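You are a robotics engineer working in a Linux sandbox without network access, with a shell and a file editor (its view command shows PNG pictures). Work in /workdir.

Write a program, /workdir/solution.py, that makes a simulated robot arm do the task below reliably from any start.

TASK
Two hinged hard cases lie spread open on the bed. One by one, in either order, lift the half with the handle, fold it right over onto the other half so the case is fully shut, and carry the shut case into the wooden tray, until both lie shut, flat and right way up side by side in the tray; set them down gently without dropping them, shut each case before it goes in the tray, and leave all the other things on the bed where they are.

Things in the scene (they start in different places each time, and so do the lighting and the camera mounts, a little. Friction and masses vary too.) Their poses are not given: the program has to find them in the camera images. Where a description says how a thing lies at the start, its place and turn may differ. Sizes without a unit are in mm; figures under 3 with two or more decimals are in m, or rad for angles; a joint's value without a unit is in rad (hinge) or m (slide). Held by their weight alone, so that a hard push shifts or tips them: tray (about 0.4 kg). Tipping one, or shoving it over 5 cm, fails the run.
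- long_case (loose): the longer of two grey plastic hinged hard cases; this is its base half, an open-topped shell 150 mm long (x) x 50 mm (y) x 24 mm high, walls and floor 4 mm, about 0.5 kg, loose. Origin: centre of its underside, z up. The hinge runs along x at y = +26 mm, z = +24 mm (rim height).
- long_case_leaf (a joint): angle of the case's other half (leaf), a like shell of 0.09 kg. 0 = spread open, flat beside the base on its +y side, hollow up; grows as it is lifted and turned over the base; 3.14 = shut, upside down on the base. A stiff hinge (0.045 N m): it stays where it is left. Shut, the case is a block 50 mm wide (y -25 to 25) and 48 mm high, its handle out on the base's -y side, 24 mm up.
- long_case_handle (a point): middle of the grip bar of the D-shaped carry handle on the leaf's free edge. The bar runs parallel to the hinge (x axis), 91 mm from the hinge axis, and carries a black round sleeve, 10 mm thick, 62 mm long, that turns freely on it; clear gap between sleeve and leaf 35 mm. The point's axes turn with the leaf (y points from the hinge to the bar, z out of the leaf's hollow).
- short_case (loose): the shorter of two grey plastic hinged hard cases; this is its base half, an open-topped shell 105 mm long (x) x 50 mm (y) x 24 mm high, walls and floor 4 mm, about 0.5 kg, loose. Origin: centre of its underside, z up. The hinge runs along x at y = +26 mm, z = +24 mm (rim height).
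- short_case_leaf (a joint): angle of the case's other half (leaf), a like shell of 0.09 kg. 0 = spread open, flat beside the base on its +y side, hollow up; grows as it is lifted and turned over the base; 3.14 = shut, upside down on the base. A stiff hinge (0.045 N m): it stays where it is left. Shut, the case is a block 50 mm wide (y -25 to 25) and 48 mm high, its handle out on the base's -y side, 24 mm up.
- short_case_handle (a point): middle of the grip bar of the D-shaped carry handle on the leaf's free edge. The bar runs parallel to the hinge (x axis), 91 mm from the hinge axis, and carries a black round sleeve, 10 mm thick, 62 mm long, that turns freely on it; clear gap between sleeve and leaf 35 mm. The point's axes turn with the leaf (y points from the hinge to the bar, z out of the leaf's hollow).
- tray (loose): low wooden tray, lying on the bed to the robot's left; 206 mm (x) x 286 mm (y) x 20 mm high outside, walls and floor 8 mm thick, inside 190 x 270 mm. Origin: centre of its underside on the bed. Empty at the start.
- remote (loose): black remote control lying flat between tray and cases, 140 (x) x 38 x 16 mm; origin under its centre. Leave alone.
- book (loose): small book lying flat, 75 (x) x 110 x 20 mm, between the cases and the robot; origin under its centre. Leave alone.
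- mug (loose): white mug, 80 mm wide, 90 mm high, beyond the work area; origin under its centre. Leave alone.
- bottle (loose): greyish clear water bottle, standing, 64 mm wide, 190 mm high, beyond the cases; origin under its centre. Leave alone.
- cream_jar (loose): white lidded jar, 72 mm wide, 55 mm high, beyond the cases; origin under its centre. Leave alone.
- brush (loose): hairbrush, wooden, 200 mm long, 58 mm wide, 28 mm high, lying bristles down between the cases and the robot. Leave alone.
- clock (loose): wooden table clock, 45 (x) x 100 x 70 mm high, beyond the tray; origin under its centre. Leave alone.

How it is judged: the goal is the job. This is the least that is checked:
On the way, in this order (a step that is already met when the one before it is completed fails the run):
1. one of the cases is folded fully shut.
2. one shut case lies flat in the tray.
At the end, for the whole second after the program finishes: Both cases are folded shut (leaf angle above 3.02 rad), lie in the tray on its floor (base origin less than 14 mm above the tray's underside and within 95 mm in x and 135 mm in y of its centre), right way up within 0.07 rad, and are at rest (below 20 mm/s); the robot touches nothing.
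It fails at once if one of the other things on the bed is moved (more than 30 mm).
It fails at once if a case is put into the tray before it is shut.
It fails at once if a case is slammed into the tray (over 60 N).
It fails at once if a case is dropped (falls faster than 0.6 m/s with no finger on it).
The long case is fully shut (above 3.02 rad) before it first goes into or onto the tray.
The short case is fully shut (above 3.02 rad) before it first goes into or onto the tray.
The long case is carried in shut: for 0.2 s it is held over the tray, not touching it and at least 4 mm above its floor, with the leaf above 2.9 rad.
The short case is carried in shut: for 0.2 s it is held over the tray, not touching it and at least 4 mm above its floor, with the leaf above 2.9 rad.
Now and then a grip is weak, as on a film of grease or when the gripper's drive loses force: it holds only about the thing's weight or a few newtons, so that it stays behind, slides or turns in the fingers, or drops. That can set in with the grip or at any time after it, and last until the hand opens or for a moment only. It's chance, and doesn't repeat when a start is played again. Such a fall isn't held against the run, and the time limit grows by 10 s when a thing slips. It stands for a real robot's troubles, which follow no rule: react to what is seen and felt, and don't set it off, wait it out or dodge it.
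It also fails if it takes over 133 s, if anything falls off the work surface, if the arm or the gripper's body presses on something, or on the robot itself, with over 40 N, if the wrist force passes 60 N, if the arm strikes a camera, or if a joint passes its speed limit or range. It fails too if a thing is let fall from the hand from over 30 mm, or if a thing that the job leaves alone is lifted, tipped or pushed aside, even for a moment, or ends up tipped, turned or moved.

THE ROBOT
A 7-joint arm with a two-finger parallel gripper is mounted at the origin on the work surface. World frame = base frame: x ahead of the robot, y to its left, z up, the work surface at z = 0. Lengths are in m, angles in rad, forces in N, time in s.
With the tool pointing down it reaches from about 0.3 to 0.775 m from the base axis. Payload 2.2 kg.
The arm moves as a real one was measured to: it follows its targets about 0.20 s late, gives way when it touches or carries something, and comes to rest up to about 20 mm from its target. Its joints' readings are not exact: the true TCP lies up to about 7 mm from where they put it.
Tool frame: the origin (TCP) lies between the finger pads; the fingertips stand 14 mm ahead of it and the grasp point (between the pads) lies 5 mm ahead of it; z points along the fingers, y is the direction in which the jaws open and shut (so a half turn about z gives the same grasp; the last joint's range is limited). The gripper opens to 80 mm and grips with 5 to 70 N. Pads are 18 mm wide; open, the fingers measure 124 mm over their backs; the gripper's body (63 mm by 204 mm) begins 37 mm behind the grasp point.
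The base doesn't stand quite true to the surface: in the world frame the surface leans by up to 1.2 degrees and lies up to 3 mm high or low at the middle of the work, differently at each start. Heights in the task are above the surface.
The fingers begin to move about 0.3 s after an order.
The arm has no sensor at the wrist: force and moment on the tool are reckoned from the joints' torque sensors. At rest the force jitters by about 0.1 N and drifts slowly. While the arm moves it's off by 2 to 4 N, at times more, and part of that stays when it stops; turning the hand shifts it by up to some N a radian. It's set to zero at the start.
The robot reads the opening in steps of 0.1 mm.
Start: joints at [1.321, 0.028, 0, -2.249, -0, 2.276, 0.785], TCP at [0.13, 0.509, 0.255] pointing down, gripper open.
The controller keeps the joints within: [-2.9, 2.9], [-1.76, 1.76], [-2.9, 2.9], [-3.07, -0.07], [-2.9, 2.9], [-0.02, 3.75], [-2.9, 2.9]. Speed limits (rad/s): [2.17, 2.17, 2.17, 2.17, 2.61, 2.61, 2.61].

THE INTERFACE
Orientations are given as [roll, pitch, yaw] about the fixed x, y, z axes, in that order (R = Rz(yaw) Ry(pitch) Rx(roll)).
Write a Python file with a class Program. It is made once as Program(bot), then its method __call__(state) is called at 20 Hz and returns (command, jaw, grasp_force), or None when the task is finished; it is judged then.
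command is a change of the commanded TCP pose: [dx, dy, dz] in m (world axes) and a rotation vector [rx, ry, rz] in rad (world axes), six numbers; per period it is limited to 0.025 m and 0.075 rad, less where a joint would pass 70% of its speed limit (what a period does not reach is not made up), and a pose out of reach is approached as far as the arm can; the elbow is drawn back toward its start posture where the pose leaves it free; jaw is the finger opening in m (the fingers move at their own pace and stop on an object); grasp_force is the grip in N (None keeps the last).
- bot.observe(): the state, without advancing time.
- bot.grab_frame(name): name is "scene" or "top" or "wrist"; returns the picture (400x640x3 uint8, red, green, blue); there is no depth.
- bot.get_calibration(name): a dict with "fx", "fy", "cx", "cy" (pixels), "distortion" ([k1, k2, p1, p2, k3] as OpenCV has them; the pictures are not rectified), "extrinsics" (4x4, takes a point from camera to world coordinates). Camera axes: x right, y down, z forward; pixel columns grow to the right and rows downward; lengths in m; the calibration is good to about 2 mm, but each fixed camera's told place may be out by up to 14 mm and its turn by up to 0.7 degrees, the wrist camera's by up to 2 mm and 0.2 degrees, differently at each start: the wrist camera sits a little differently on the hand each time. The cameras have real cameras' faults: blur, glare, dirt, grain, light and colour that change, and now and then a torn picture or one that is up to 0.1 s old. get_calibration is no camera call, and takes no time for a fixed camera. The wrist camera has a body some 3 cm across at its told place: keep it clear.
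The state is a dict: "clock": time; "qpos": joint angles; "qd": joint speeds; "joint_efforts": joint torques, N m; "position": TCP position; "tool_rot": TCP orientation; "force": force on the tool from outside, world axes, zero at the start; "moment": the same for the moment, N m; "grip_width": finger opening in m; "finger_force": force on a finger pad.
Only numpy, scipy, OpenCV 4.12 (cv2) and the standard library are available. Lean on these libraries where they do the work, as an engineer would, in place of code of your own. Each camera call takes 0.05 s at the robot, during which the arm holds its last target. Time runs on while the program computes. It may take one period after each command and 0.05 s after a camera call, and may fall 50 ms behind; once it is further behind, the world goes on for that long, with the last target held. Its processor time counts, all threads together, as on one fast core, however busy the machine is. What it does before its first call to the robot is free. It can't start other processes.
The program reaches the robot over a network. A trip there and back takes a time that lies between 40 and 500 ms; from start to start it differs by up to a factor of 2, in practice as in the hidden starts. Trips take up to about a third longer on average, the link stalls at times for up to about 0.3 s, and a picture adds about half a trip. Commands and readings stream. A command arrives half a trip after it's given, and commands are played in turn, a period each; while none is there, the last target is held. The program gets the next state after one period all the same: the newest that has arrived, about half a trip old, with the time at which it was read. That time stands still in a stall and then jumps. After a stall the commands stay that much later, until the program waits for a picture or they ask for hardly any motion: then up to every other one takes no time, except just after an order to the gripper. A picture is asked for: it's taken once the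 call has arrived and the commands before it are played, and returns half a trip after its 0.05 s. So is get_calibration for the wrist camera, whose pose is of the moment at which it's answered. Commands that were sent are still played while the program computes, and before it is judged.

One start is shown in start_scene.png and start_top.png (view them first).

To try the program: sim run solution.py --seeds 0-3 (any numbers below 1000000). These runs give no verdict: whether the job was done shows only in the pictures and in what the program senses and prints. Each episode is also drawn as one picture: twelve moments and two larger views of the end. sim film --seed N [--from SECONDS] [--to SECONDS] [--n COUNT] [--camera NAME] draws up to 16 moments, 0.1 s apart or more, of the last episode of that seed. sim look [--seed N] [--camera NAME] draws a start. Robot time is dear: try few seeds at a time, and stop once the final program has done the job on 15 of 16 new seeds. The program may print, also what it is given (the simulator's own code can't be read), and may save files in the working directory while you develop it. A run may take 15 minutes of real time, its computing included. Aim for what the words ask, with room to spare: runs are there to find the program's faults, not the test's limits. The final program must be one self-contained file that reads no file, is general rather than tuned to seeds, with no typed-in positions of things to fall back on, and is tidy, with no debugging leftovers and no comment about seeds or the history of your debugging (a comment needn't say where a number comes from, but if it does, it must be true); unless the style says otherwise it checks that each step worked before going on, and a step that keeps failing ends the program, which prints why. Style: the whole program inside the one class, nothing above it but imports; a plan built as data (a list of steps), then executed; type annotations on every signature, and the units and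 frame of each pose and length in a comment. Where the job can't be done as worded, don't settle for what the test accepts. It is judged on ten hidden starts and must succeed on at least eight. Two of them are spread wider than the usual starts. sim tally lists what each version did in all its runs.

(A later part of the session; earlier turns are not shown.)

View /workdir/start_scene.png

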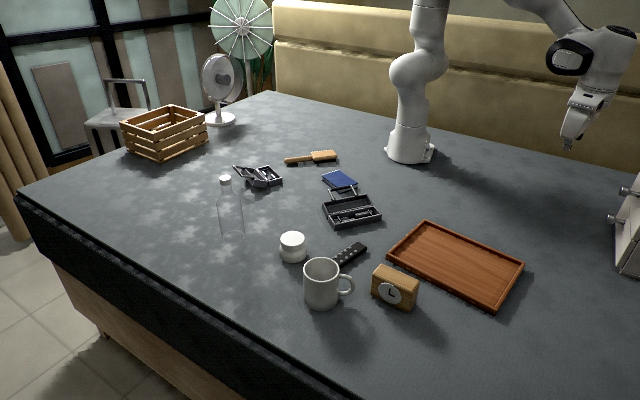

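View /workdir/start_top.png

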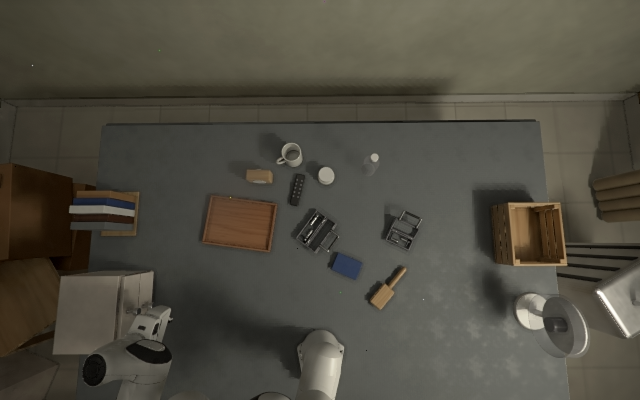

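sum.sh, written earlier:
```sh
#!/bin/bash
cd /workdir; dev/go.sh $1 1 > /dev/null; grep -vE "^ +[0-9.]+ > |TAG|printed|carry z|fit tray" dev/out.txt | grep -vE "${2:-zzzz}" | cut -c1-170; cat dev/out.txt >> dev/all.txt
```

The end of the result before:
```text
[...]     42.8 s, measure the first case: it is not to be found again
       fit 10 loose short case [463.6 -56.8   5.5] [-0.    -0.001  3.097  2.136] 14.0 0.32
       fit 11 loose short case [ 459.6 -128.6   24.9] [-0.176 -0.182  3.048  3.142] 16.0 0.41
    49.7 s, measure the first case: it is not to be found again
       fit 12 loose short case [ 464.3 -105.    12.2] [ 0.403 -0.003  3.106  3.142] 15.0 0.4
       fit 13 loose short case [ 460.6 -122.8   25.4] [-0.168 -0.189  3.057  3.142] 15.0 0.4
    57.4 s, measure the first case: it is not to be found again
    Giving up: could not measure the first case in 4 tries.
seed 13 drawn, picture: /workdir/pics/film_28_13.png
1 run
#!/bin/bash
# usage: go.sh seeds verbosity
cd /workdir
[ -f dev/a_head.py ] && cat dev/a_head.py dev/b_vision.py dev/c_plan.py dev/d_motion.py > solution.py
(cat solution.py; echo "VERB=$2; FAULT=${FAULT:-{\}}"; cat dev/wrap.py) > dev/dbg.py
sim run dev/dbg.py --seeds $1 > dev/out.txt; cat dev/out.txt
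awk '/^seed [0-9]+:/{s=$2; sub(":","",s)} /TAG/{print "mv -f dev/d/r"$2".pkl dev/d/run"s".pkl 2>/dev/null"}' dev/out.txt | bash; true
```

```bash
cd /workdir && python3 dev/show.py 13:2,4,5,6 && sim film --seed 13 --from 12 --to 30 --n 16; cat dev/show.py; ls dev/d/*.pkl; cat dev/t6.py
```

View /workdir/m.png

```text
picture: /workdir/pics/part_3_13.png
# show.py seed [fit indices...]  : overlay fits
exec(open('dev/tv.py').read())
bodies={n:P._case(n,l) for n,l in P.CASE_LENGTHS.items()}; bodies['tray']=P._tray()
out=[]
for arg in sys.argv[1:]:
    s,*idx=arg.split(':'); d=pickle.load(open(f'dev/d/run{s}.pkl','rb'))
    idx=[int(i) for i in idx[0].split(',')] if idx else range(len(d['F']))
    for i in idx:
        k,name,r,prev,sp=d['F'][i]; cam,im,c,st,step=d['S'][k]; v=P._view(cam,im,c)
        big=cv2.undistort(im[:,:,::-1].copy(),np.array([[c['fx'],0,c['cx']],[0,c['fy'],c['cy']],[0,0,1]]),c['distortion'])
        big=cv2.resize(big,None,fx=1.7,fy=1.7,interpolation=cv2.INTER_CUBIC); draw(big,v,bodies[name],r[0],1.7)
        m=P._project(v,bodies[name],r[0][None])[0][0].mean(0); m=m[:2]/m[2]*1.7
        big=cv2.getRectSubPix(big,(500,500),(float(m[0]),float(m[1]))); cv2.putText(big,f"{s}:{i} t={st['clock']:.0f} {r[2]:.2f} a={r[0][6]:.2f}",(5,20),0,.6,(0,255,255),2); out.append(big)
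n=len(out); out+=[out[0]*0]*3
cv2.imwrite('m.png',np.vstack([np.hstack(out[i:i+4]) for i in range(0,n,4)]))
dev/d/run1.pkl
dev/d/run10.pkl
dev/d/run11.pkl
dev/d/run12.pkl
dev/d/run13.pkl
dev/d/run14.pkl
dev/d/run19.pkl
dev/d/run2.pkl
dev/d/run3.pkl
dev/d/run4.pkl
dev/d/run5.pkl
dev/d/run6.pkl
dev/d/run7.pkl
dev/d/run8.pkl
dev/d/run9.pkl
dev/d/s1.pkl
dev/d/s11.pkl
dev/d/s19.pkl
dev/d/s22.pkl
dev/d/s24.pkl
dev/d/s8.pkl
dev/d/s9.pkl
exec(open('dev/tv.py').read())
import glob
bodies={n:P._case(n,l) for n,l in P.CASE_LENGTHS.items()}
lik=P._likelier; log=[]
def spy(a,b): log.append((round(a[1]),round(a[2],2),round(b[1]),round(b[2],2))); return lik(a,b)
P._likelier=spy
for s in sys.argv[1:]:
    d=pickle.load(open(f'dev/d/run{s}.pkl','rb')); seen=set()
    for i,(k,name,r,prev,sp) in enumerate(d['F']):
        if name=='tray' or prev is None or k in seen: continue
        seen.add(k); cam,im,c,st,step=d['S'][k]; v=P._view(cam,im,c); b=bodies[name]; b.pose=prev.copy(); log.clear()
        f=P._fit_near(v,b); l1=list(log); log.clear()
        b.pose=r[0]+([.03,-.02,0,0,0,.15,0] if prev[6]>2.6 else [.006,-.006,0,0,0,.03,0]); b.pose[6]=np.pi; t=time.time(); g=P._fit_loose(v,b); t=time.time()-t
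        print(s,i,'near',((f[0]-r[0])[:3]*1e3).round(1),f[0][6].round(2),round(f[2],2),l1,'| loose',((g[0]-f[0])[:3]*1e3).round(1),g[0][[3,4,6]].round(2),log,round(t,1))
        if k+1<len(d['S']) and d['S'][k+1][4]=='inhand':
            cam,im,c,st,_=d['S'][k+1]; v=P._view(cam,im,c,4); P.state=st; P.goal=np.zeros(6); ht=round((P._hand()[3]-r[0][5])/np.pi); log.clear(); t=time.time()
            a=P._slide_in_hand(v,b,ht); t=time.time()-t; Program.CASE_GRIP=np.array([0,0,.011]); a2=P._slide_in_hand(v,b,ht); Program.CASE_GRIP=np.array([0,0,.025])
            print('      inhand',np.array(a),'offset14',np.array(a2),log,round(t,2))
```

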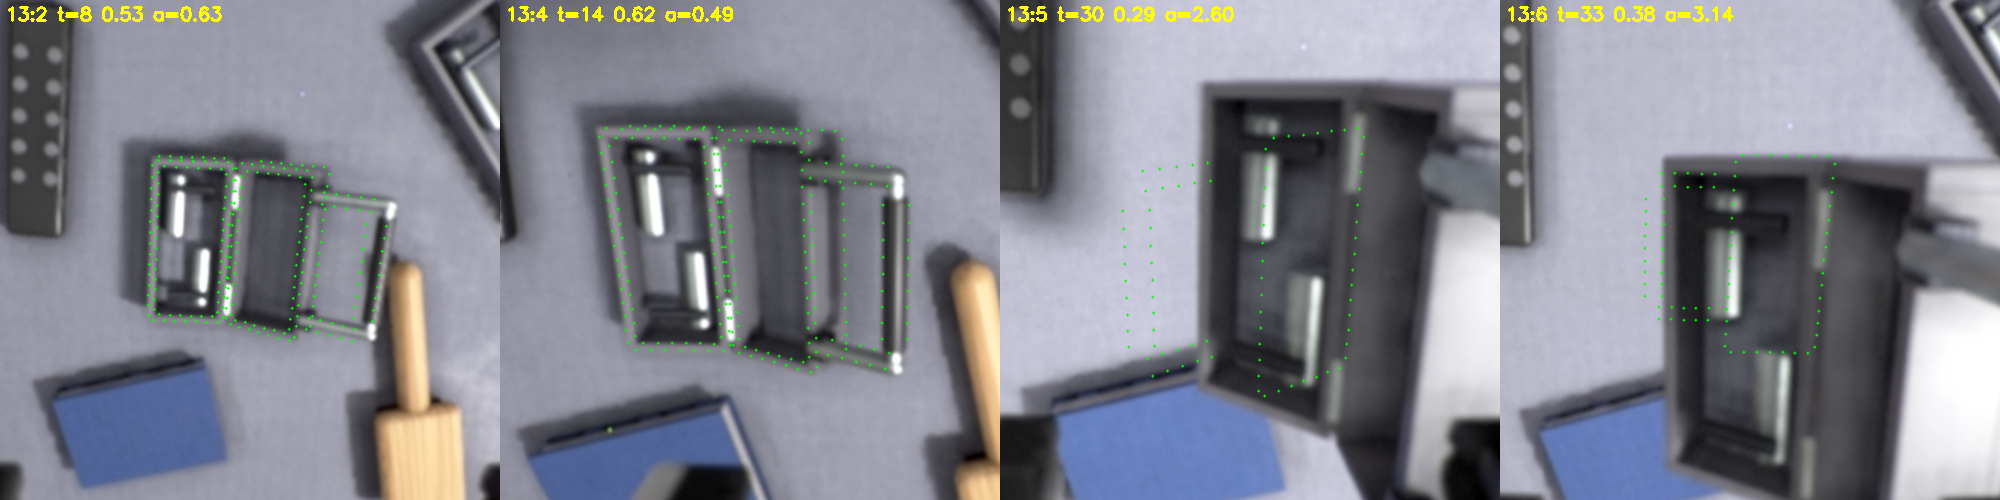

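View /workdir/pics/part_3_13.png

```bash
cd /workdir && cat > /tmp/l.py <<'EOF'
import pickle,sys,numpy as np
np.set_printoptions(precision=1,suppress=True,linewidth=200)
d=pickle.load(open(f'dev/d/run{sys.argv[1]}.pkl','rb'))
a,b=float(sys.argv[2]),float(sys.argv[3])
for i,(st,g,t,j,n,h) in enumerate(d['L']):
    if a<st['clock']<b and i%4==0: print(f"{st['clock']:.2f}",n[:12],np.array(st['position'])*1e3,g[:3]*1e3,'F',np.array(st['force']),'w',round(st['grip_width']*1e3,1),round(st['finger_force'],1),'jaw',j*1e3)
EOF
python3 /tmp/l.py 13 15 31
```

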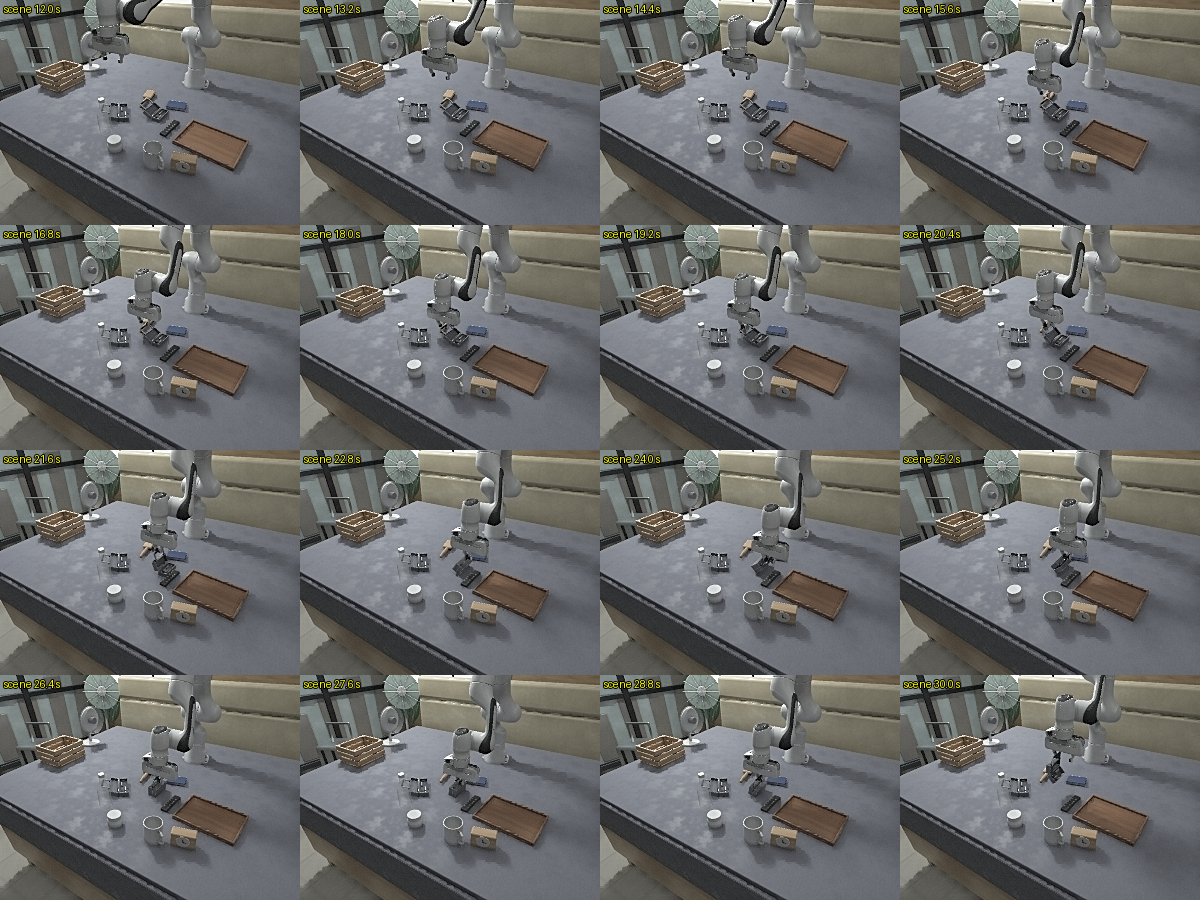

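```text
15.01 fold the fir [ 471.8 -141.8  220.7] [ 470.8 -128.5  101.2] F [2.8 1.2 0.4] w 78.9 0.0 jaw 34.0
15.22 fold the fir [ 471.8 -126.1  208.6] [ 470.8 -128.5   96.7] F [4.9 5.2 3.4] w 59.3 0.0 jaw 34.0
15.85 fold the fir [ 461.5 -124.6   93.2] [ 470.8 -128.5   96.7] F [4.8 3.6 1.2] w 34.0 0.0 jaw 34.0
16.03 fold the fir [ 464.2 -125.4   94.7] [ 470.8 -128.5   96.7] F [ 4.5  2.  -0. ] w 34.0 0.0 jaw 34.0
16.26 fold the fir [ 465.  -125.5   95.2] [ 465.3 -125.7   98.1] F [ 3.6  1.6 -0.3] w 34.0 0.0 jaw 34.0
16.46 fold the fir [ 465.  -125.4   95.2] [ 470.8 -128.5   95.3] F [4.1 1.8 0.2] w 34.0 0.0 jaw 34.0
16.66 fold the fir [ 465.  -125.3   95.1] [ 470.8 -128.5   78.1] F [4.7 1.9 0.4] w 34.0 0.0 jaw 34.0
16.86 fold the fir [ 465.  -125.3   95.1] [ 470.8 -128.6   71.8] F [4.7 2.4 0.2] w 34.0 0.0 jaw 34.0
17.48 fold the fir [ 467.4 -127.4   73.8] [ 470.8 -128.6   71.7] F [4.2 3.9 1.5] w 34.0 0.0 jaw 34.0
17.66 fold the fir [ 468.5 -127.7   71.2] [ 470.8 -128.6   71.7] F [3.4 2.  1.2] w 34.0 0.0 jaw 34.0
17.87 fold the fir [ 469.6 -127.9   71.8] [ 470.8 -128.6   71.7] F [2.4 2.2 0.9] w 34.0 0.0 jaw 0.0
18.50 fold the fir [ 469.7 -127.8   71.8] [ 470.8 -128.6   71.7] F [2.2 2.  1.1] w 34.0 0.0 jaw 0.0
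18.69 fold the fir [ 469.6 -127.8   71.8] [ 470.8 -128.6   71.7] F [2.3 2.  1. ] w 23.1 0.0 jaw 0.0
18.89 fold the fir [ 469.8 -126.9   71.6] [ 470.8 -128.6   71.7] F [3.2 3.6 2.1] w 9.1 30.0 jaw 0.0
19.10 fold the fir [ 469.8 -126.8   71.6] [ 470.8 -128.    72.8] F [3.4 2.8 1.6] w 9.1 30.0 jaw 0.0
19.30 fold the fir [ 469.8 -126.9   71.6] [ 471.1 -122.6   81.3] F [3.5 3.  1.7] w 9.1 30.0 jaw 0.0
19.49 fold the fir [ 469.8 -126.9   71.6] [ 471.6 -113.2   92.7] F [3.6 3.3 1.8] w 9.1 30.0 jaw 0.0
19.70 fold the fir [ 469.8 -126.9   71.6] [ 472.2 -101.9  102.4] F [3.  3.1 1.6] w 9.1 30.0 jaw 0.0
19.89 fold the fir [ 470.6 -126.3   72.2] [472.9 -89.2 110.1] F [1.9 0.6 1.5] w 9.1 30.0 jaw 0.0
20.10 fold the fir [ 474.7 -120.6   78.5] [473.6 -75.4 115.7] F [3.  0.4 0.2] w 9.1 30.0 jaw 0.0
20.30 fold the fir [ 478.7 -110.5   89.2] [474.4 -60.9 118.9] F [ 3.7  3.  -0.1] w 9.1 30.0 jaw 0.0
20.48 fold the fir [481.2 -99.1  98.3] [475.1 -46.  119.8] F [3.2 0.3 0.9] w 9.1 30.0 jaw 0.0
20.69 fold the fir [482.8 -85.5 106.4] [475.9 -31.2 118.1] F [ 3.  -0.2  1.2] w 9.1 30.0 jaw 0.0
20.90 fold the fir [484.2 -71.1 112.2] [476.6 -16.9 114.1] F [ 3.3 -0.2  2.5] w 9.1 30.0 jaw 0.0
21.10 fold the fir [485.6 -56.7 115.6] [477.3  -3.4 107.9] F [4.5 0.5 4.2] w 9.1 30.0 jaw 0.0
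21.28 fold the fir [486.9 -44.  117.4] [477.9   8.9  99.4] F [4.9 1.2 7.7] w 9.1 30.0 jaw 0.0
21.49 fold the fir [488.2 -30.6 118.3] [478.4  19.6  89.1] F [ 5.1 -2.4  9. ] w 9.1 30.0 jaw 0.0
21.51 fold the fir [488.3 -29.5 118.3] [478.8  28.5  77.3] F [ 3.7 -1.6  9.4] w 9.1 30.0 jaw 0.0
21.89 fold the fir [489.9 -10.6 120.4] [479.1  33.3  68.5] F [ 0.7 -3.7 21.2] w 9.1 30.0 jaw 0.0
22.10 fold the fir [490.2  -5.7 121.6] [479.1  33.9  67.4] F [ 0.4 -3.4 22. ] w 9.1 30.0 jaw 34.0
22.93 fold the fir [489.7  42.3  94.5] [479.1  33.9  67.4] F [ 4.9 10.1 14.7] w 9.1 30.0 jaw 34.0
23.07 fold the fir [487.   43.   88.8] [479.1  33.9  67.4] F [3.2 4.3 0.6] w 10.7 0.6 jaw 34.0
23.31 fold the fir [481.6  38.9  72.3] [479.1  33.9  67.4] F [3.  6.7 7.2] w 31.8 3.4 jaw 34.0
23.52 fold the fir [482.   39.1  72.6] [479.1  33.9  67.4] F [2.  5.9 9.3] w 34.0 3.6 jaw 34.0
23.71 fold the fir [482.   39.1  72.6] [479.1  33.9  73.8] F [1.9 5.6 8.9] w 34.0 3.6 jaw 34.0
23.93 fold the fir [482.   39.1  72.6] [479.2  34.   96. ] F [1.3 5.3 9.1] w 34.0 3.6 jaw 34.0
24.12 fold the fir [482.   39.   72.7] [479.2  34.  102.4] F [1.1 5.1 8.5] w 34.0 3.6 jaw 34.0
24.32 press the fi [482.   39.   72.6] [484.2  24.9 100. ] F [0.9 5.2 8.5] w 34.0 3.6 jaw 0.0
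24.51 press the fi [482.5  38.9  73.5] [480.2  -3.2  95.8] F [2.6 2.9 1.8] w 34.0 0.7 jaw 0.0
24.71 press the fi [484.   37.1  81.6] [476.2 -31.2  91.6] F [ 2.1  3.4 -2. ] w 34.0 0.3 jaw 0.0
24.92 press the fi [485.9  36.3  93.8] [475.6 -35.8  89.2] F [ 4.1  4.1 -0.5] w 34.0 0.5 jaw 0.0
25.12 press the fi [486.2  32.3  95.7] [475.6 -35.8  87.4] F [5.6 5.7 1.2] w 29.9 0.8 jaw 0.0
25.32 press the fi [484.7   9.3  94.1] [475.6 -35.8  79.4] F [3.8 5.5 1.1] w 11.7 0.1 jaw 0.0
25.52 press the fi [478.1 -27.1  90.4] [476.  -27.1  75.4] F [ 4.6  0.4 -2. ] w 0.4 1.5 jaw 0.0
25.72 press the fi [475.  -35.4  88.3] [476.4 -19.2  69.6] F [5.2 3.1 0.8] w 0.4 0.6 jaw 0.0
25.91 press the fi [474.8 -35.3  87.8] [476.7 -12.8  62.3] F [4.8 4.1 1. ] w 0.4 0.2 jaw 0.0
26.12 press the fi [473.1 -34.5  82.8] [476.7 -12.3  52.8] F [ 3.1  1.7 -0.3] w 0.4 0.2 jaw 0.0
26.32 press the fi [472.7 -28.1  77.5] [476.7 -12.3  47.9] F [3.6 1.2 2.4] w 0.4 0.6 jaw 0.0
27.06 press the fi [474.  -15.6  67.9] [476.7 -12.3  47.7] F [-2.9  1.9 18.2] w 0.4 11.6 jaw 0.0
27.25 press the fi [474.1 -15.6  67.9] [476.7 -12.3  47.7] F [-2.3  1.7 18.5] w 0.4 11.7 jaw 0.0
27.44 press the fi [474.1 -15.6  67.9] [476.7 -12.3  50.5] F [-2.2  1.7 18.5] w 0.4 11.7 jaw 0.0
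27.65 press the fi [474.1 -15.6  67.9] [476.7 -12.3  70.6] F [-2.1  1.9 18.5] w 0.4 11.7 jaw 0.0
27.86 press the fi [474.1 -15.6  67.9] [476.7 -12.3  81.5] F [-2.2  1.9 18.5] w 0.4 11.7 jaw 0.0
28.05 check that t [474.1 -15.6  68. ] [476.7 -12.3  87.7] F [-1.9  2.5 16.5] w 0.4 10.5 jaw 68.0
28.26 check that t [474.6 -15.3  68.9] [476.7 -12.3 137.6] F [2.  2.4 2.5] w 0.4 0.9 jaw 68.0
28.46 check that t [475.5 -14.8  72.1] [476.7 -12.3 205.2] F [1.  0.9 0.4] w 0.4 0.2 jaw 68.0
28.65 check that t [476.2 -14.8  76.9] [477.1  -2.8 224.7] F [4.2 1.8 0.6] w 0.4 0.2 jaw 68.0
29.28 check that t [479.8  -7.9 213.9] [477.1  -2.6 225. ] F [ 2.3  0.5 -3.8] w 56.2 2.4 jaw 68.0
29.49 check that t [476.5  -4.9 217.4] [477.1  -2.6 225. ] F [ 4.3  3.6 -5.1] w 67.7 2.6 jaw 68.0
29.68 check that t [473.9  -4.2 215.1] [477.1  -2.6 225. ] F [ 5.4  2.  -6.3] w 68.0 2.6 jaw 68.0
30.71 measure the  [473.9  -4.1 215. ] [476.9  -5.5 233.4] F [ 4.7  1.1 -5.6] w 68.0 3.0 jaw 68.0
30.90 measure the  [473.9  -4.1 215. ] [476.3 -17.3 279.3] F [ 5.4  2.3 -6. ] w 68.0 3.1 jaw 68.0
```

```bash
cd /workdir && sim film --seed 13 --from 19.4 --to 25.4 --n 16 --camera wrist; sim film --seed 13 --from 20.4 --to 23.4 --n 4 --camera scene; sim film --seed 13 --from 20.4 --to 23.4 --n 4 --camera top; sim film --help
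```

```text
picture: /workdir/pics/part_4_13.png
picture: /workdir/pics/part_5_13.png
picture: /workdir/pics/part_6_13.png
usage: sim film [-h] [--seed SEED] [--from START] [--to STOP] [--n N]
                [--camera CAMERA]

options:
  -h, --help       show this help message and exit
  --seed SEED
  --from START
  --to STOP
  --n N
  --camera CAMERA
```

View /workdir/pics/part_4_13.png

View /workdir/pics/part_5_13.png

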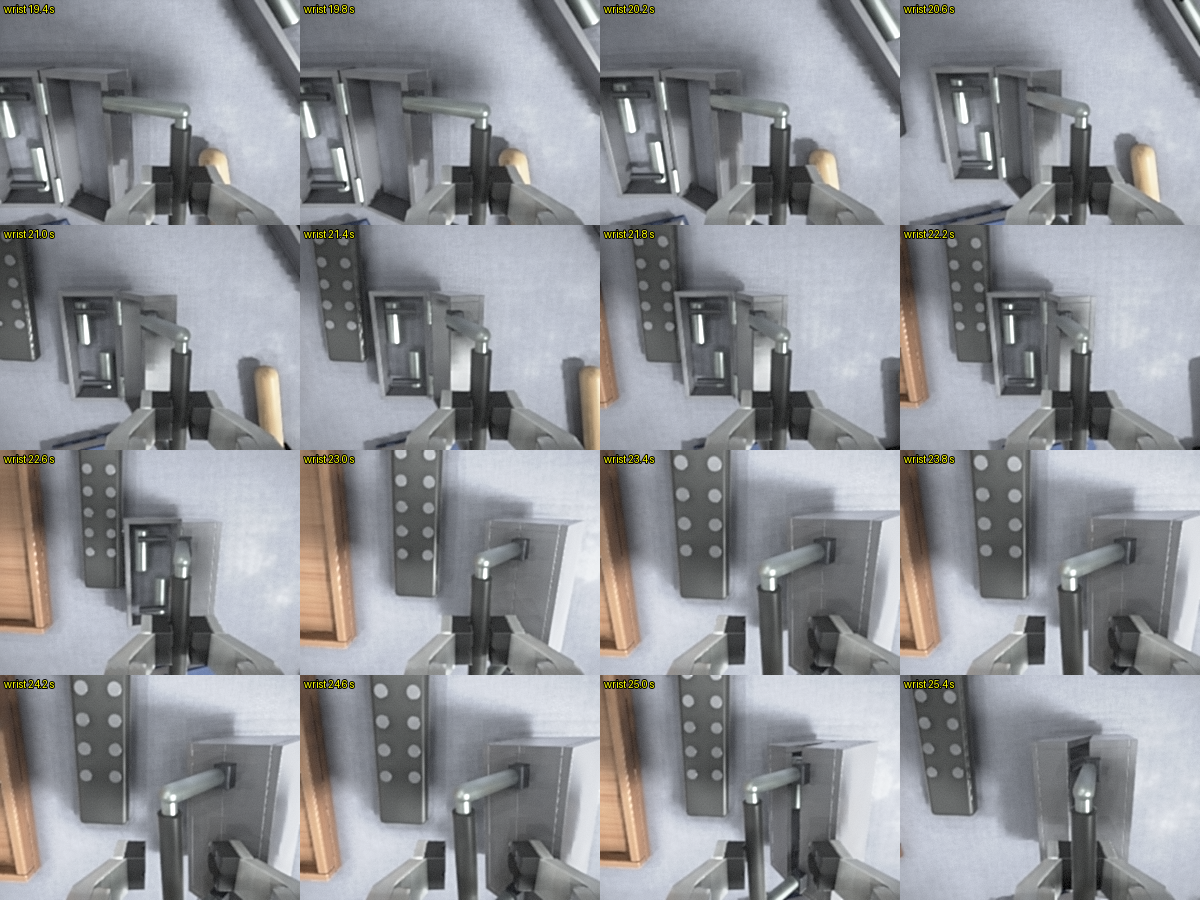

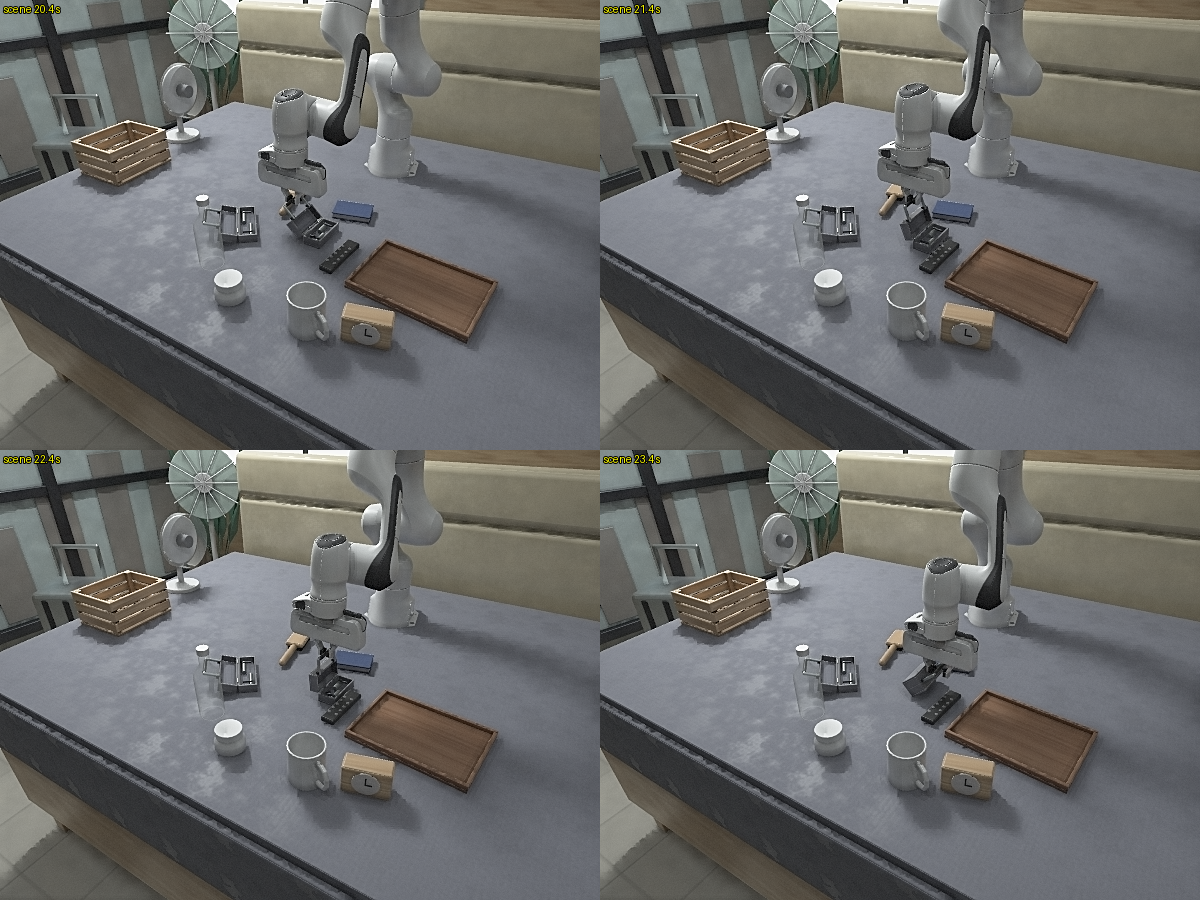

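```bash
cd /workdir && cat > dev/fold.py <<'EOF'
import pickle,sys,numpy as np
from scipy.spatial.transform import Rotation as R
np.set_printoptions(precision=1,suppress=True,linewidth=220)
for s in sys.argv[1:]:
    d=pickle.load(open(f'dev/d/run{s}.pkl','rb')); L=d['L']
    segs=[];cur=None
    for i,l in enumerate(L):
        if l[4].startswith('fold') and l[5]:
            if cur is None: cur=[];segs.append(cur)
            cur.append(i)
        else: cur=None
    fits=[(d['S'][k][3]['clock'],n,r[0]) for k,n,r,p,sp in d['F'] if sp in('near',)]
    for g in segs:
        t0=L[g[0]][0]['clock']
        pre=[f for f in fits if f[0]<t0]; post=[f for f in fits if f[0]>t0]
        if not pre or not post or len(g)<40: continue
        p,q=pre[-1][2],post[0][2]; Rm=R.from_euler('xyz',p[3:6])
        idx=range(g[0],g[-1]+16)
        P=Rm.inv().apply(np.array([np.array(L[i][0]['position'])+R.from_euler('xyz',L[i][0]['tool_rot']).apply([0,0,.005]) for i in idx])-p[:3])
        F=Rm.inv().apply(np.array([L[i][0]['force'] for i in idx])); F-=F[0]
        P=P-P[0]+[0,.091*np.cos(p[6]),.091*np.sin(p[6])]
        a=np.maximum.accumulate(np.arctan2(P[:,2],P[:,1])); r=np.hypot(P[:,1],P[:,2])-.091
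        A=[.9,1.2,1.5,1.8,2.1,2.4]
        print(s,pre[-1][1][:5],round(p[6],2),'dr',np.interp(A,a,r)*1e3,'Fz',np.interp(A,a,F[:,2]),'shift',Rm.inv().apply(q[:3]-p[:3])*1e3,round(q[5]-p[5],2),'end',a[-1].round(2))
EOF
python3 dev/fold.py 1 2 3 4 5 6 7 8 9 10 12 14 19 13
```

```text
Traceback (most recent call last):
  File "/workdir/dev/fold.py", line 12, in <module>
    fits=[(d['S'][k][3]['clock'],n,r[0]) for k,n,r,p,sp in d['F'] if sp in('near',)]
                                                                     ^^^^^^^^^^^^^^
ValueError: The truth value of an array with more than one element is ambiguous. Use a.any() or a.all()
```

```bash
cd /workdir && sed -i "s/if sp in('near',)\]/if n!='tray' and p is not None]/; s/and l\[5\]:/and (l[5] if len(l)>5 else l[3]==0 and l[0]['finger_force']>20):/" dev/fold.py && python3 dev/fold.py 1 2 3 4 5 6 7 8 9 10 12 14 19 13
```

```text
1 short 0.17 dr [-5.3 -3.8 -1.6  0.8  3.1  5.1] Fz [ 0.3 -0.5 -1.2  1.9  3.3  2.6] shift [-1.5 -5.2  2.2] -0.01 end 2.73
1 long  1.28 dr [-0.  -0.  -0.1 -0.2 -1.3 -0.7] Fz [ 0.   0.   2.6  4.1  3.6 -2.9] shift [-2.1  0.  -0.2] -0.01 end 2.66
2 long  0.4 dr [-1.7 -2.1 -2.1 -1.7 -1.1 -0.4] Fz [0.3 3.4 4.4 5.7 6.6 2.4] shift [ 9.1 -3.8  1. ] -0.02 end 2.68
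2 short 0.24 dr [-6.  -2.9 -1.7 -0.1  1.5  2.9] Fz [-2.3 -1.1  1.   1.7  1.   3.9] shift [ 0.4 -7.3 -1.4] -0.02 end 2.73
3 short 0.43 dr [-5.2 -4.3 -2.2 -0.4  1.7  3.6] Fz [ 0.5  0.9 -0.6 -0.8  0.7  3.4] shift [ 2.1 -6.4 -0.3] 0.01 end 2.71
3 long  0.37 dr [ 0.3 -0.2 -0.6 -1.  -1.2 -1.2] Fz [1.4 3.3 5.1 6.5 8.  2.1] shift [ 3.9 -0.3  0.7] -0.01 end 2.68
4 short 0.6 dr [-4.9 -5.  -2.   4.3 10.5 10.5] Fz [-1.5  1.3  3.9  8.4  6.1  3.7] shift [-3.4  0.7  0.8] 0.0 end 2.69
4 long  0.47 dr [-5.3 -4.3 -0.8  3.1  7.   8. ] Fz [1.9 2.8 2.2 2.4 5.6 5.6] shift [-1.  -0.2  1.8] -0.02 end 2.69
5 long  0.57 dr [-6.9 -4.9 -1.3  2.4  6.   8.9] Fz [ 1.6 -0.1  1.5  4.6  5.5  5.7] shift [-1.7 -3.8  1.4] -0.01 end 2.71
5 short 0.54 dr [-6.8 -4.2 -2.1  0.6  3.2  5.6] Fz [-1.7 -6.6 -4.3 -0.9 -0.1  0.5] shift [ 2.8 -7.7 -0.6] 0.0 end 2.73
6 long  0.6 dr [-3.7 -1.5  3.5  8.8 13.  11.2] Fz [ 2.3  4.2 10.   7.3  9.5  6.9] shift [-1.9  3.6  0.6] 0.0 end 2.68
6 short 0.51 dr [-2.8 -1.9  0.7  3.4  5.8  7.1] Fz [-1.9  2.4  2.9  0.7  1.2  1. ] shift [-1.  -1.9 -0.9] 0.01 end 2.69
7 short 0.29 dr [-4.  -3.4 -0.   3.5  6.8  9.3] Fz [1.2 2.  2.7 2.9 2.9 3.6] shift [-0.5 -1.8  1.8] -0.0 end 2.7
7 long  0.25 dr [-5.4 -5.3 -3.7 -1.5  1.3  3.9] Fz [-1.4 -0.6  2.4 -3.   0.4  0.7] shift [  1.1 -10.1  -0.7] -0.02 end 2.69
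8 long  0.12 dr [ 4.7  3.1  1.2 -0.7 -3.2 -5.2] Fz [0.7 4.5 5.3 8.3 5.2 0.6] shift [0.5 7.3 3.5] 0.02 end 2.66
8 short 0.47 dr [-6.5 -2.7 -1.5  1.   3.5  5.6] Fz [-1.6 -5.5 -2.6 -1.7  1.6  2.3] shift [ 1.6 -6.  -1.1] -0.01 end 2.72
9 short 0.1 dr [-5.6 -3.4 -1.7  0.4  2.3  4.1] Fz [ 0.4 -3.3  0.3  0.5  2.5  2.2] shift [ 1.7 -8.6 -1.9] 0.01 end 2.73
9 long  0.79 dr [0.3 1.2 2.  2.7 2.9 2.4] Fz [-0.4  1.6  5.1 10.6 10.7  3.3] shift [-0.3  1.8  1.9] 0.01 end 2.68
10 short 0.49 dr [ 10.2   5.7  -1.7 -17.1 -22.1 -22.1] Fz [-2.4  2.5  2.4  0.8 -0.7 -0.7] shift [-1.6 14.9 -1.3] -0.01 end 1.92
10 long  0.47 dr [ 4.5  1.9  0.4  9.  17.  -1.5] Fz [ 2.3  3.2  4.4 12.2 16.3  4.1] shift [ 0.2 26.9  3.6] -0.02 end 2.62
12 short 0.23 dr [-4.  -3.9 -2.7 -1.1  0.8  2.6] Fz [2.  4.2 4.2 3.2 2.2 2.7] shift [ 9.4 -6.5  0.4] -0.01 end 2.71
12 long  0.15 dr [-3.6 -2.2 -0.2  2.   4.   5.3] Fz [-1.9  1.2  1.9  0.6  0.3  2.2] shift [-0.9 -2.7  0.5] -0.01 end 2.7
14 long  0.46 dr [ 0.  -1.2  1.5  7.  11.2  8.3] Fz [ 0.4  0.6  7.2 18.1 14.5 -1.2] shift [-5.1  5.1  3.5] 0.0 end 2.68
14 short 0.75 dr [ 0.1  0.2  0.3  0.4  0.5 -0.4] Fz [-2.2  0.5  3.1  6.   8.   1.2] shift [1.6 1.9 0.6] 0.0 end 2.66
19 long  0.04 dr [-1.2 -1.5 -0.6  0.6  1.9  2.8] Fz [-0.2  3.   4.6  5.7  2.2  1.6] shift [-6.7 -1.5  1.5] 0.01 end 2.69
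19 short 0.83 dr [0.2 0.9 1.6 2.1 2.5 2.8] Fz [-0.4  0.9  3.8  6.3  7.6  1.7] shift [ 2.7 -1.5  3.4] -0.01 end 2.66
13 short 0.49 dr [-4.2 -4.3 -3.3  1.6 12.8 17.1] Fz [-1.  -1.6  2.2  9.6 22.8 24.9] shift [19.5  9.6  5.4] 0.04 end 2.67
```

```bash
cd /workdir && cat > /tmp/e.py <<'EOF'
import sys
sys.path.insert(0,'dev')
from ed import F
f=F('solution.py')
f.rep('''        arc = np.array([self._hand_on_bar(stage, fold) for stage in stages])
        yield from self._swing(''','''        arc = np.array([self._hand_on_bar(stage, fold) for stage in stages])
        angles = stages[:, 6]  # under a hand that passes low, the upright leaf is a strut that shoves the base along
        arc[:, 2] += self.ARCH * np.clip(np.minimum((angles - angles[0]) / 0.4, (2.2 - angles) / 0.5), 0, 1)
        yield from self._swing(''')
f.rep('''        yield from self._move(arc + [0, 0, lift, 0, 0, 0], 0.075, 1.1)
        yield from self._set_jaw(self.JAW_BAR, self.BAR_FORCE)
        yield from self._move([self._drawn_back(0.035)], 0.2)
        case.pose, case.loose = result + [0, 0, lift, 0, 0, 0, 0], False
''','''        upward = [self.state["force"][2]]
        for order in itertools.chain(self._move(arc + [0, 0, lift, 0, 0, 0], 0.075, 1.1),
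                                     self._set_jaw(self.JAW_BAR, self.BAR_FORCE)):
            yield order
            upward.append(self.state["force"][2])
        yield from self._move([self._drawn_back(0.035)], 0.2)
        case.pose = result + [0, 0, lift, 0, 0, 0, 0]
        if max(upward) - upward[0] > self.JAM_FORCE:
            raise self.Setback("the leaf jammed, so the base may have shifted")
        case.loose = False
''')
f.rep('''    RAISE = 0.8 ''','''    ARCH = 0.006  # how far above the bar's circle the hand aims while the leaf is upright, m
    RAISE = 0.8 ''')
f.rep('''    MARGIN = np''','''    JAM_FORCE = 15.0  # N, upward on the hand while it swings a leaf
    MARGIN = np''')
f.rep('''        yield from self._settle()
        if self.gripping:  # wide''','''        yield from self._settle()
        if self._hand()[2] - self.goal[2] > 0.015:  # it is bearing on something
            yield from self._move([self._hand()], 0.1)
        if self.gripping:  # wide''')
# long lines
f.rep('''                lines.append(((x, leaf_y + wall, height), (x, bar_y, height), unlit, side * cls.LEG_RADIUS, False, True))
''','''                ends = [(x, y, height) for y in (leaf_y + wall, bar_y)]
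                lines.append((*ends, unlit, side * cls.LEG_RADIUS, False, True))
''')
f.rep('''        lens = np.array([[calibration["fx"], 0, calibration["cx"]], [0, calibration["fy"], calibration["cy"]], [0, 0, 1]])
''','''        fx, fy, cx, cy = (calibration[key] for key in ("fx", "fy", "cx", "cy"))
        lens = np.array([[fx, 0, cx], [0, fy, cy], [0, 0, 1]])
''')
f.rep('''                evidence = cls._edge_strength(cls._sample(field[:view.rows], moved[..., :2] / moved[..., 2:]), normal, sign)
                evidence = (evidence - cls.CHANCE) @ weight
''','''                samples = cls._sample(field[:view.rows], moved[..., :2] / moved[..., 2:])
                evidence = (cls._edge_strength(samples, normal, sign) - cls.CHANCE) @ weight
''')
f.rep('''angles: Iterable[float], lifts: Iterable[float] = (0,)) -> np.ndarray:''','''angles: Iterable[float],
                lifts: Iterable[float] = (0,)) -> np.ndarray:''')
f.rep('''        return other if other.evidence * other.strength > 1.5 * max(expected.evidence * expected.strength, 1) else expected
''','''        better = other.evidence * other.strength > 1.5 * max(expected.evidence * expected.strength, 1)
        return other if better else expected
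''')
f.rep('''        guesses = self._scan(view, field, case, self._varied(last, np.arange(-0.5, 0.51, 0.04), [np.pi]), half, 0.002, 5)
''','''        poses = self._varied(last, np.arange(-0.5, 0.51, 0.04), [np.pi])
        guesses = self._scan(view, field, case, poses, half, 0.002, 5)
''')
f.rep('''        tilted = self._best_fit(view, field, case, self._scan(view, field, case, poses, 0.02, 0.002, 5), self.TILTED_SPREAD)
''','''        guesses = self._scan(view, field, case, poses, 0.02, 0.002, 5)
        tilted = self._best_fit(view, field, case, guesses, self.TILTED_SPREAD)
''')
f.rep('''0.016, 0.002, 5) + self._guess_open_case(view, field, case, last[:3])
''','''0.016, 0.002, 5)
        guesses += self._guess_open_case(view, field, case, last[:3])
''')
f.rep('''            turns = [Rotation.from_euler("xyz", hand[[4, 5, 3]]) * Rotation.from_euler("yz", [pitch, -half_turns * np.pi])
                     for pitch in pitches]
''','''            turns = [hand_turn * Rotation.from_euler("yz", [pitch, -half_turns * np.pi]) for pitch in pitches]
''')
f.rep('''        case, fits = self._case(case.name''','''        hand_turn = Rotation.from_euler("xyz", hand[[4, 5, 3]])
        case, fits = self._case(case.name''')
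f.rep('''            fits.append(self._best_fit(view, field, case, self._scan(view, field, case, poses, 0.006, 0.001, 3), self.HELD_SPREAD))
''','''            guesses = self._scan(view, field, case, poses, 0.006, 0.001, 3)
            fits.append(self._best_fit(view, field, case, guesses, self.HELD_SPREAD))
''')
f.rep('''        solids = list(self.things)
        solids += [solid for other in self.cases if other.name != case.name for solid in self._case_solids(other, other.pose)]
''','''        other, = (other for other in self.cases if other.name != case.name)
        solids = self.things + self._case_solids(other, other.pose)
''')
f.rep('''        return points @ Rotation.from_euler("xyz", hands[:, [4, 5, 3]]).as_matrix().transpose(0, 2, 1) + hands[:, None, :3]
''','''        turns = Rotation.from_euler("xyz", hands[:, [4, 5, 3]]).as_matrix()
        return points @ turns.transpose(0, 2, 1) + hands[:, None, :3]
''')
f.rep('''half_turns: float, lean: float = 0.0, back: float = 0.0) -> np.ndarray:''','''half_turns: float, lean: float = 0.0,
                 back: float = 0.0) -> np.ndarray:''')
f.rep('''        own = max(self._intrusion(points[i], [solid._replace(half=solid.half + 0.005)
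                                              for solid in self._case_solids(case, stages[i])[:2]]) for i in (0, len(arc) - 1))
''','''        own = max(self._intrusion(points[i], [solid._replace(half=solid.half + 0.005)
                                              for solid in self._case_solids(case, stages[i])[:2]])
                  for i in (0, len(arc) - 1))
''')
f.rep('''        return (own + self._intrusion(points, obstacles) + self._intrusion(self._hand_points(grip, self.JAW_CASE), obstacles)
''','''        return (own + self._intrusion(points, obstacles)
                + self._intrusion(self._hand_points(grip, self.JAW_CASE), obstacles)
''')
f.rep('''        for fold in itertools.starmap(self.Fold, itertools.product(
                self._half_turns(case.pose), (0.0, 0.2, 0.4, 0.6, -0.25), (0.0, -0.3, -0.55), (0.0, -0.015, 0.015), draws)):
''','''        start_leans, end_leans, slides = (0.0, 0.2, 0.4, 0.6, -0.25), (0.0, -0.3, -0.55), (0.0, -0.015, 0.015)
        variants = itertools.product(self._half_turns(case.pose), start_leans, end_leans, slides, draws)
        for fold in itertools.starmap(self.Fold, variants):
''')
f.rep('''        lengths = np.linalg.norm(steps[:, :3], axis=1) / speed + np.linalg.norm(steps[:, 3:] * [1, 1.5, 1.5], axis=1) / rate
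        along = np.concatenate([[0], np.cumsum(lengths + 1e-6)])
''','''        times = (np.linalg.norm(steps[:, :3], axis=1) / speed
                 + np.linalg.norm(steps[:, 3:] * [1, 1.5, 1.5], axis=1) / rate)
        along = np.concatenate([[0], np.cumsum(times + 1e-6)])
''')
f.rep('''        if abs(self.state["grip_width"] - width) > 0.004:
            raise self.Setback(f"the fingers closed to {1000 * self.state['grip_width']:.0f} mm, not {1000 * width:.0f} mm")
''','''        opening = self.state["grip_width"]
        if abs(opening - width) > 0.004:
            raise self.Setback(f"the fingers closed to {1000 * opening:.0f} mm, not {1000 * width:.0f} mm")
''')
f.rep('''        self.held_width = self.state["grip_width"]
''','''        self.held_width = opening
''')
f.rep('''        frame[:3, :3], frame[:3, 3] = Rotation.from_euler("xyz", self.state["tool_rot"]).as_matrix(), self.state["position"]
''','''        frame[:3, :3] = Rotation.from_euler("xyz", self.state["tool_rot"]).as_matrix()
        frame[:3, 3] = self.state["position"]
''')
f.rep('''        field = self._edge_field(np.clip(np.float32((view.warm - bed) / (wood - bed + 1e-6)), 0.15, 0.7), 0.05)  # no inner edges
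        guesses = self._scan(view, field, self.tray, self._varied(self.tray.pose, (-0.02, 0, 0.02), [0], (-0.007, 0, 0.007)),
                             0.05, 0.002, 3)
''','''        woodiness = np.float32((view.warm - bed) / (wood - bed + 1e-6))
        field = self._edge_field(np.clip(woodiness, 0.15, 0.7), 0.05)  # clipped, it has no edges inside the tray
        poses = self._varied(self.tray.pose, (-0.02, 0, 0.02), [0], (-0.007, 0, 0.007))
        guesses = self._scan(view, field, self.tray, poses, 0.05, 0.002, 3)
''')
f.rep('''        self.cases.sort(key=lambda case: 5 * np.linalg.norm(case.pose[:2] - self.tray.pose[:2]) + self._plan_fold(case)[0])
''','''        self.cases = sorted(self.cases, key=lambda case: self._plan_fold(case)[0]
                            + 5 * np.linalg.norm(case.pose[:2] - self.tray.pose[:2]))
''')
f.rep('''        yaw = min((case.pose[5] + turns * np.pi for turns in self._half_turns(case.pose)),
                  key=lambda yaw: abs(yaw - self.goal[3]) + 9 * (not self._reachable(np.array([[*case.pose[:3], yaw, 0, 0]]))))
''','''        hands = [np.array([*case.pose[:3], case.pose[5] + turns * np.pi, 0, 0])
                 for turns in self._half_turns(case.pose)]
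        yaw = min(hands, key=lambda hand: (not self._reachable(hand[None]), abs(hand[3] - self.goal[3])))[3]
''')
f.rep('''        arc = [self._hand_pressing(case.pose, half_turns, angle) for angle in np.linspace(case.pose[6] - 0.25, np.pi, 8)]
''','''        angles = np.linspace(case.pose[6] - 0.25, np.pi, 8)
        arc = [self._hand_pressing(case.pose, half_turns, angle) for angle in angles]
''')
f.save()
EOF
python3 /tmp/e.py; awk 'length>120{print FNR": "$0}' solution.py; dev/sum.sh 13-14; python3 dev/fold.py 13 14
```

```text
seed 13: ran (92.46 s, 3.32 s of it while the program computed)
  peaks (forces smoothed over 0.04 s; joint_speed as a share of its limit): {'wrist_N': 14.14, 'joint_speed': 0.51}
       fit 0 new tray [554.2 284.5   6. ] [ 0.001 -0.002 -0.121  0.   ] 61.0 0.9
       fit 1 new long case [453.8 -23.8   0.6] [ 0.    -0.001  3.078  0.043] 43.0 0.39
       fit 2 new short case [476.4 -25.2  -1.3] [-0.001 -0.002  3.089  0.635] 60.0 0.53
       fit 3 new long case [ 548.2 -221.8    1.8] [ 0.003 -0.002  3.787  0.277] 114.0 0.7
       fold long case 1.29 (-1, 0.0, 0.0, 0.0, 0.018)
       fold short case 0.01 (-1, 0.0, 0.0, 0.0, 0.0)
       fit 4 near short case [476.  -22.6   0.8] [ 0.004 -0.002  3.091  0.487] 68.0 0.61
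       fold short case 0.0 (-1, 0.0, 0.0, 0.0, 0.0)
       fold short case 0.0 (-1, 0.0, 0.0, 0.0, 0.0)
       touch 2.6
       fit 5 near short case [479.8 -26.3   4.3] [-0.    -0.001  3.114  3.14 ] 21.0 0.47
       hold -0.2 0.0
       hold -2.1 0.05
       touch 0.4
       fit 6 near short case [562.3 331.1  14.7] [-0.    -0.     3.023  3.141] 37.0 0.68
       fit 7 near long case [ 548.5 -218.9   -0.9] [ 0.002 -0.008  3.788  0.265] 88.0 0.65
       fold long case 0.0 (-1, 0.0, 0.0, 0.0, 0.0)
       fold long case 0.0 (-1, 0.0, 0.0, 0.0, 0.0)
       touch 0.4
       fit 8 near long case [ 557.3 -223.6    3.3] [ 0.002 -0.002  3.793  3.146] 36.0 0.6
       hold 0.2 0.01
       hold 0.1 0.01
       touch -0.0
       fit 9 near long case [551.8 201.9  14.7] [0.001 0.001 3.019 3.143] 47.0 0.73
    90.8 s: both cases lie shut in the tray.
seed 14: ran (92.22 s, 5.08 s of it while the program computed)
  peaks (forces smoothed over 0.04 s; joint_speed as a share of its limit): {'wrist_N': 14.07, 'joint_speed': 0.57}
       fit 0 new tray [642.7 235.8   2.9] [-0.009 -0.009  0.116  0.   ] 60.0 0.89
       fit 1 new long case [418.9 -80.8  -0.4] [-0.001 -0.002  3.597  0.447] 97.0 0.63
       fit 2 new short case [438.9 -71.   -0.1] [-0.001 -0.003  3.598  0.446] 57.0 0.5
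       fit 3 new short case [ 559.3 -203.5    0.4] [ 0.001 -0.005  4.261  0.217] 83.0 0.66
       fold long case 0.05 (-1, 0.0, 0.0, 0.0, 0.0)
       fold short case 4.06 (-1, 0.2, 0.0, 0.0, 0.036)
       fit 4 near long case [418.8 -78.6  -2.2] [ 0.008 -0.002  3.602  0.463] 84.0 0.66
       fold long case 0.0 (-1, 0.0, 0.0, 0.0, 0.0)
       fold long case 0.0 (-1, 0.0, 0.0, 0.0, 0.0)
    24.2 s, fold the first case: the leaf jammed, so the base may have shifted
       fit 5 loose long case [423.4 -77.1  13.1] [-0.374 -0.008  3.599  3.142] 53.0 0.81
       fit 6 near long case [423.1 -74.9  13.9] [-0.375 -0.001  3.6    3.141] 50.0 0.78
       hold 2.1 0.0
       hold 2.3 0.01
       touch 5.4
       fit 7 near long case [636.3 283.7  10.1] [0.    0.003 3.254 3.142] 44.0 0.7
       fit 8 near short case [ 561.  -203.1    2.2] [ 0.005 -0.01   4.266  0.257] 88.0 0.7
       fold short case 0.2 (-1, 0.2, 0.0, 0.0, 0.0)
       fold short case 0.2 (-1, 0.2, 0.0, 0.0, 0.0)
       touch 1.2
       fit 9 near short case [ 568.4 -207.4    3.2] [ 0.002 -0.002  4.277  3.147] 38.0 0.69
       hold 0.0 0.0
       hold 0.2 0.01
       touch -0.2
       fit 10 near short case [658.3 153.5  10.6] [ 0.002 -0.     3.253  3.146] 38.0 0.69
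    90.6 s: both cases lie shut in the tray.
seed 13 drawn, picture: /workdir/pics/film_30_13.png
seed 14 drawn, picture: /workdir/pics/film_30_14.png
2 run
13 short 0.49 dr [-0.4  0.8  3.6  6.6  9.1  5.6] Fz [-1.7  0.7  5.7  5.8  6.   2.7] shift [-3.9  3.5  4.5] 0.02 end 2.68
13 long  0.26 dr [ 5.7  4.3  2.5  0.5 -1.9 -3.8] Fz [-0.6 -1.2  3.2  7.5  5.   1.3] shift [-4.2  9.1  2.9] 0.01 end 2.66
14 long  0.46 dr [2.6 2.8 4.2 5.6 6.8 3.7] Fz [-0.3  3.4  7.2 12.8  8.4  4.1] shift [-4.8  0.8 14.4] -0.0 end 2.68
14 short 0.26 dr [ 5.6  3.5  1.  -1.6 -4.  -5.8] Fz [-1.5 -0.   0.9  5.4  6.   0.3] shift [0.7 8.6 1.9] 0.01 end 2.65
```

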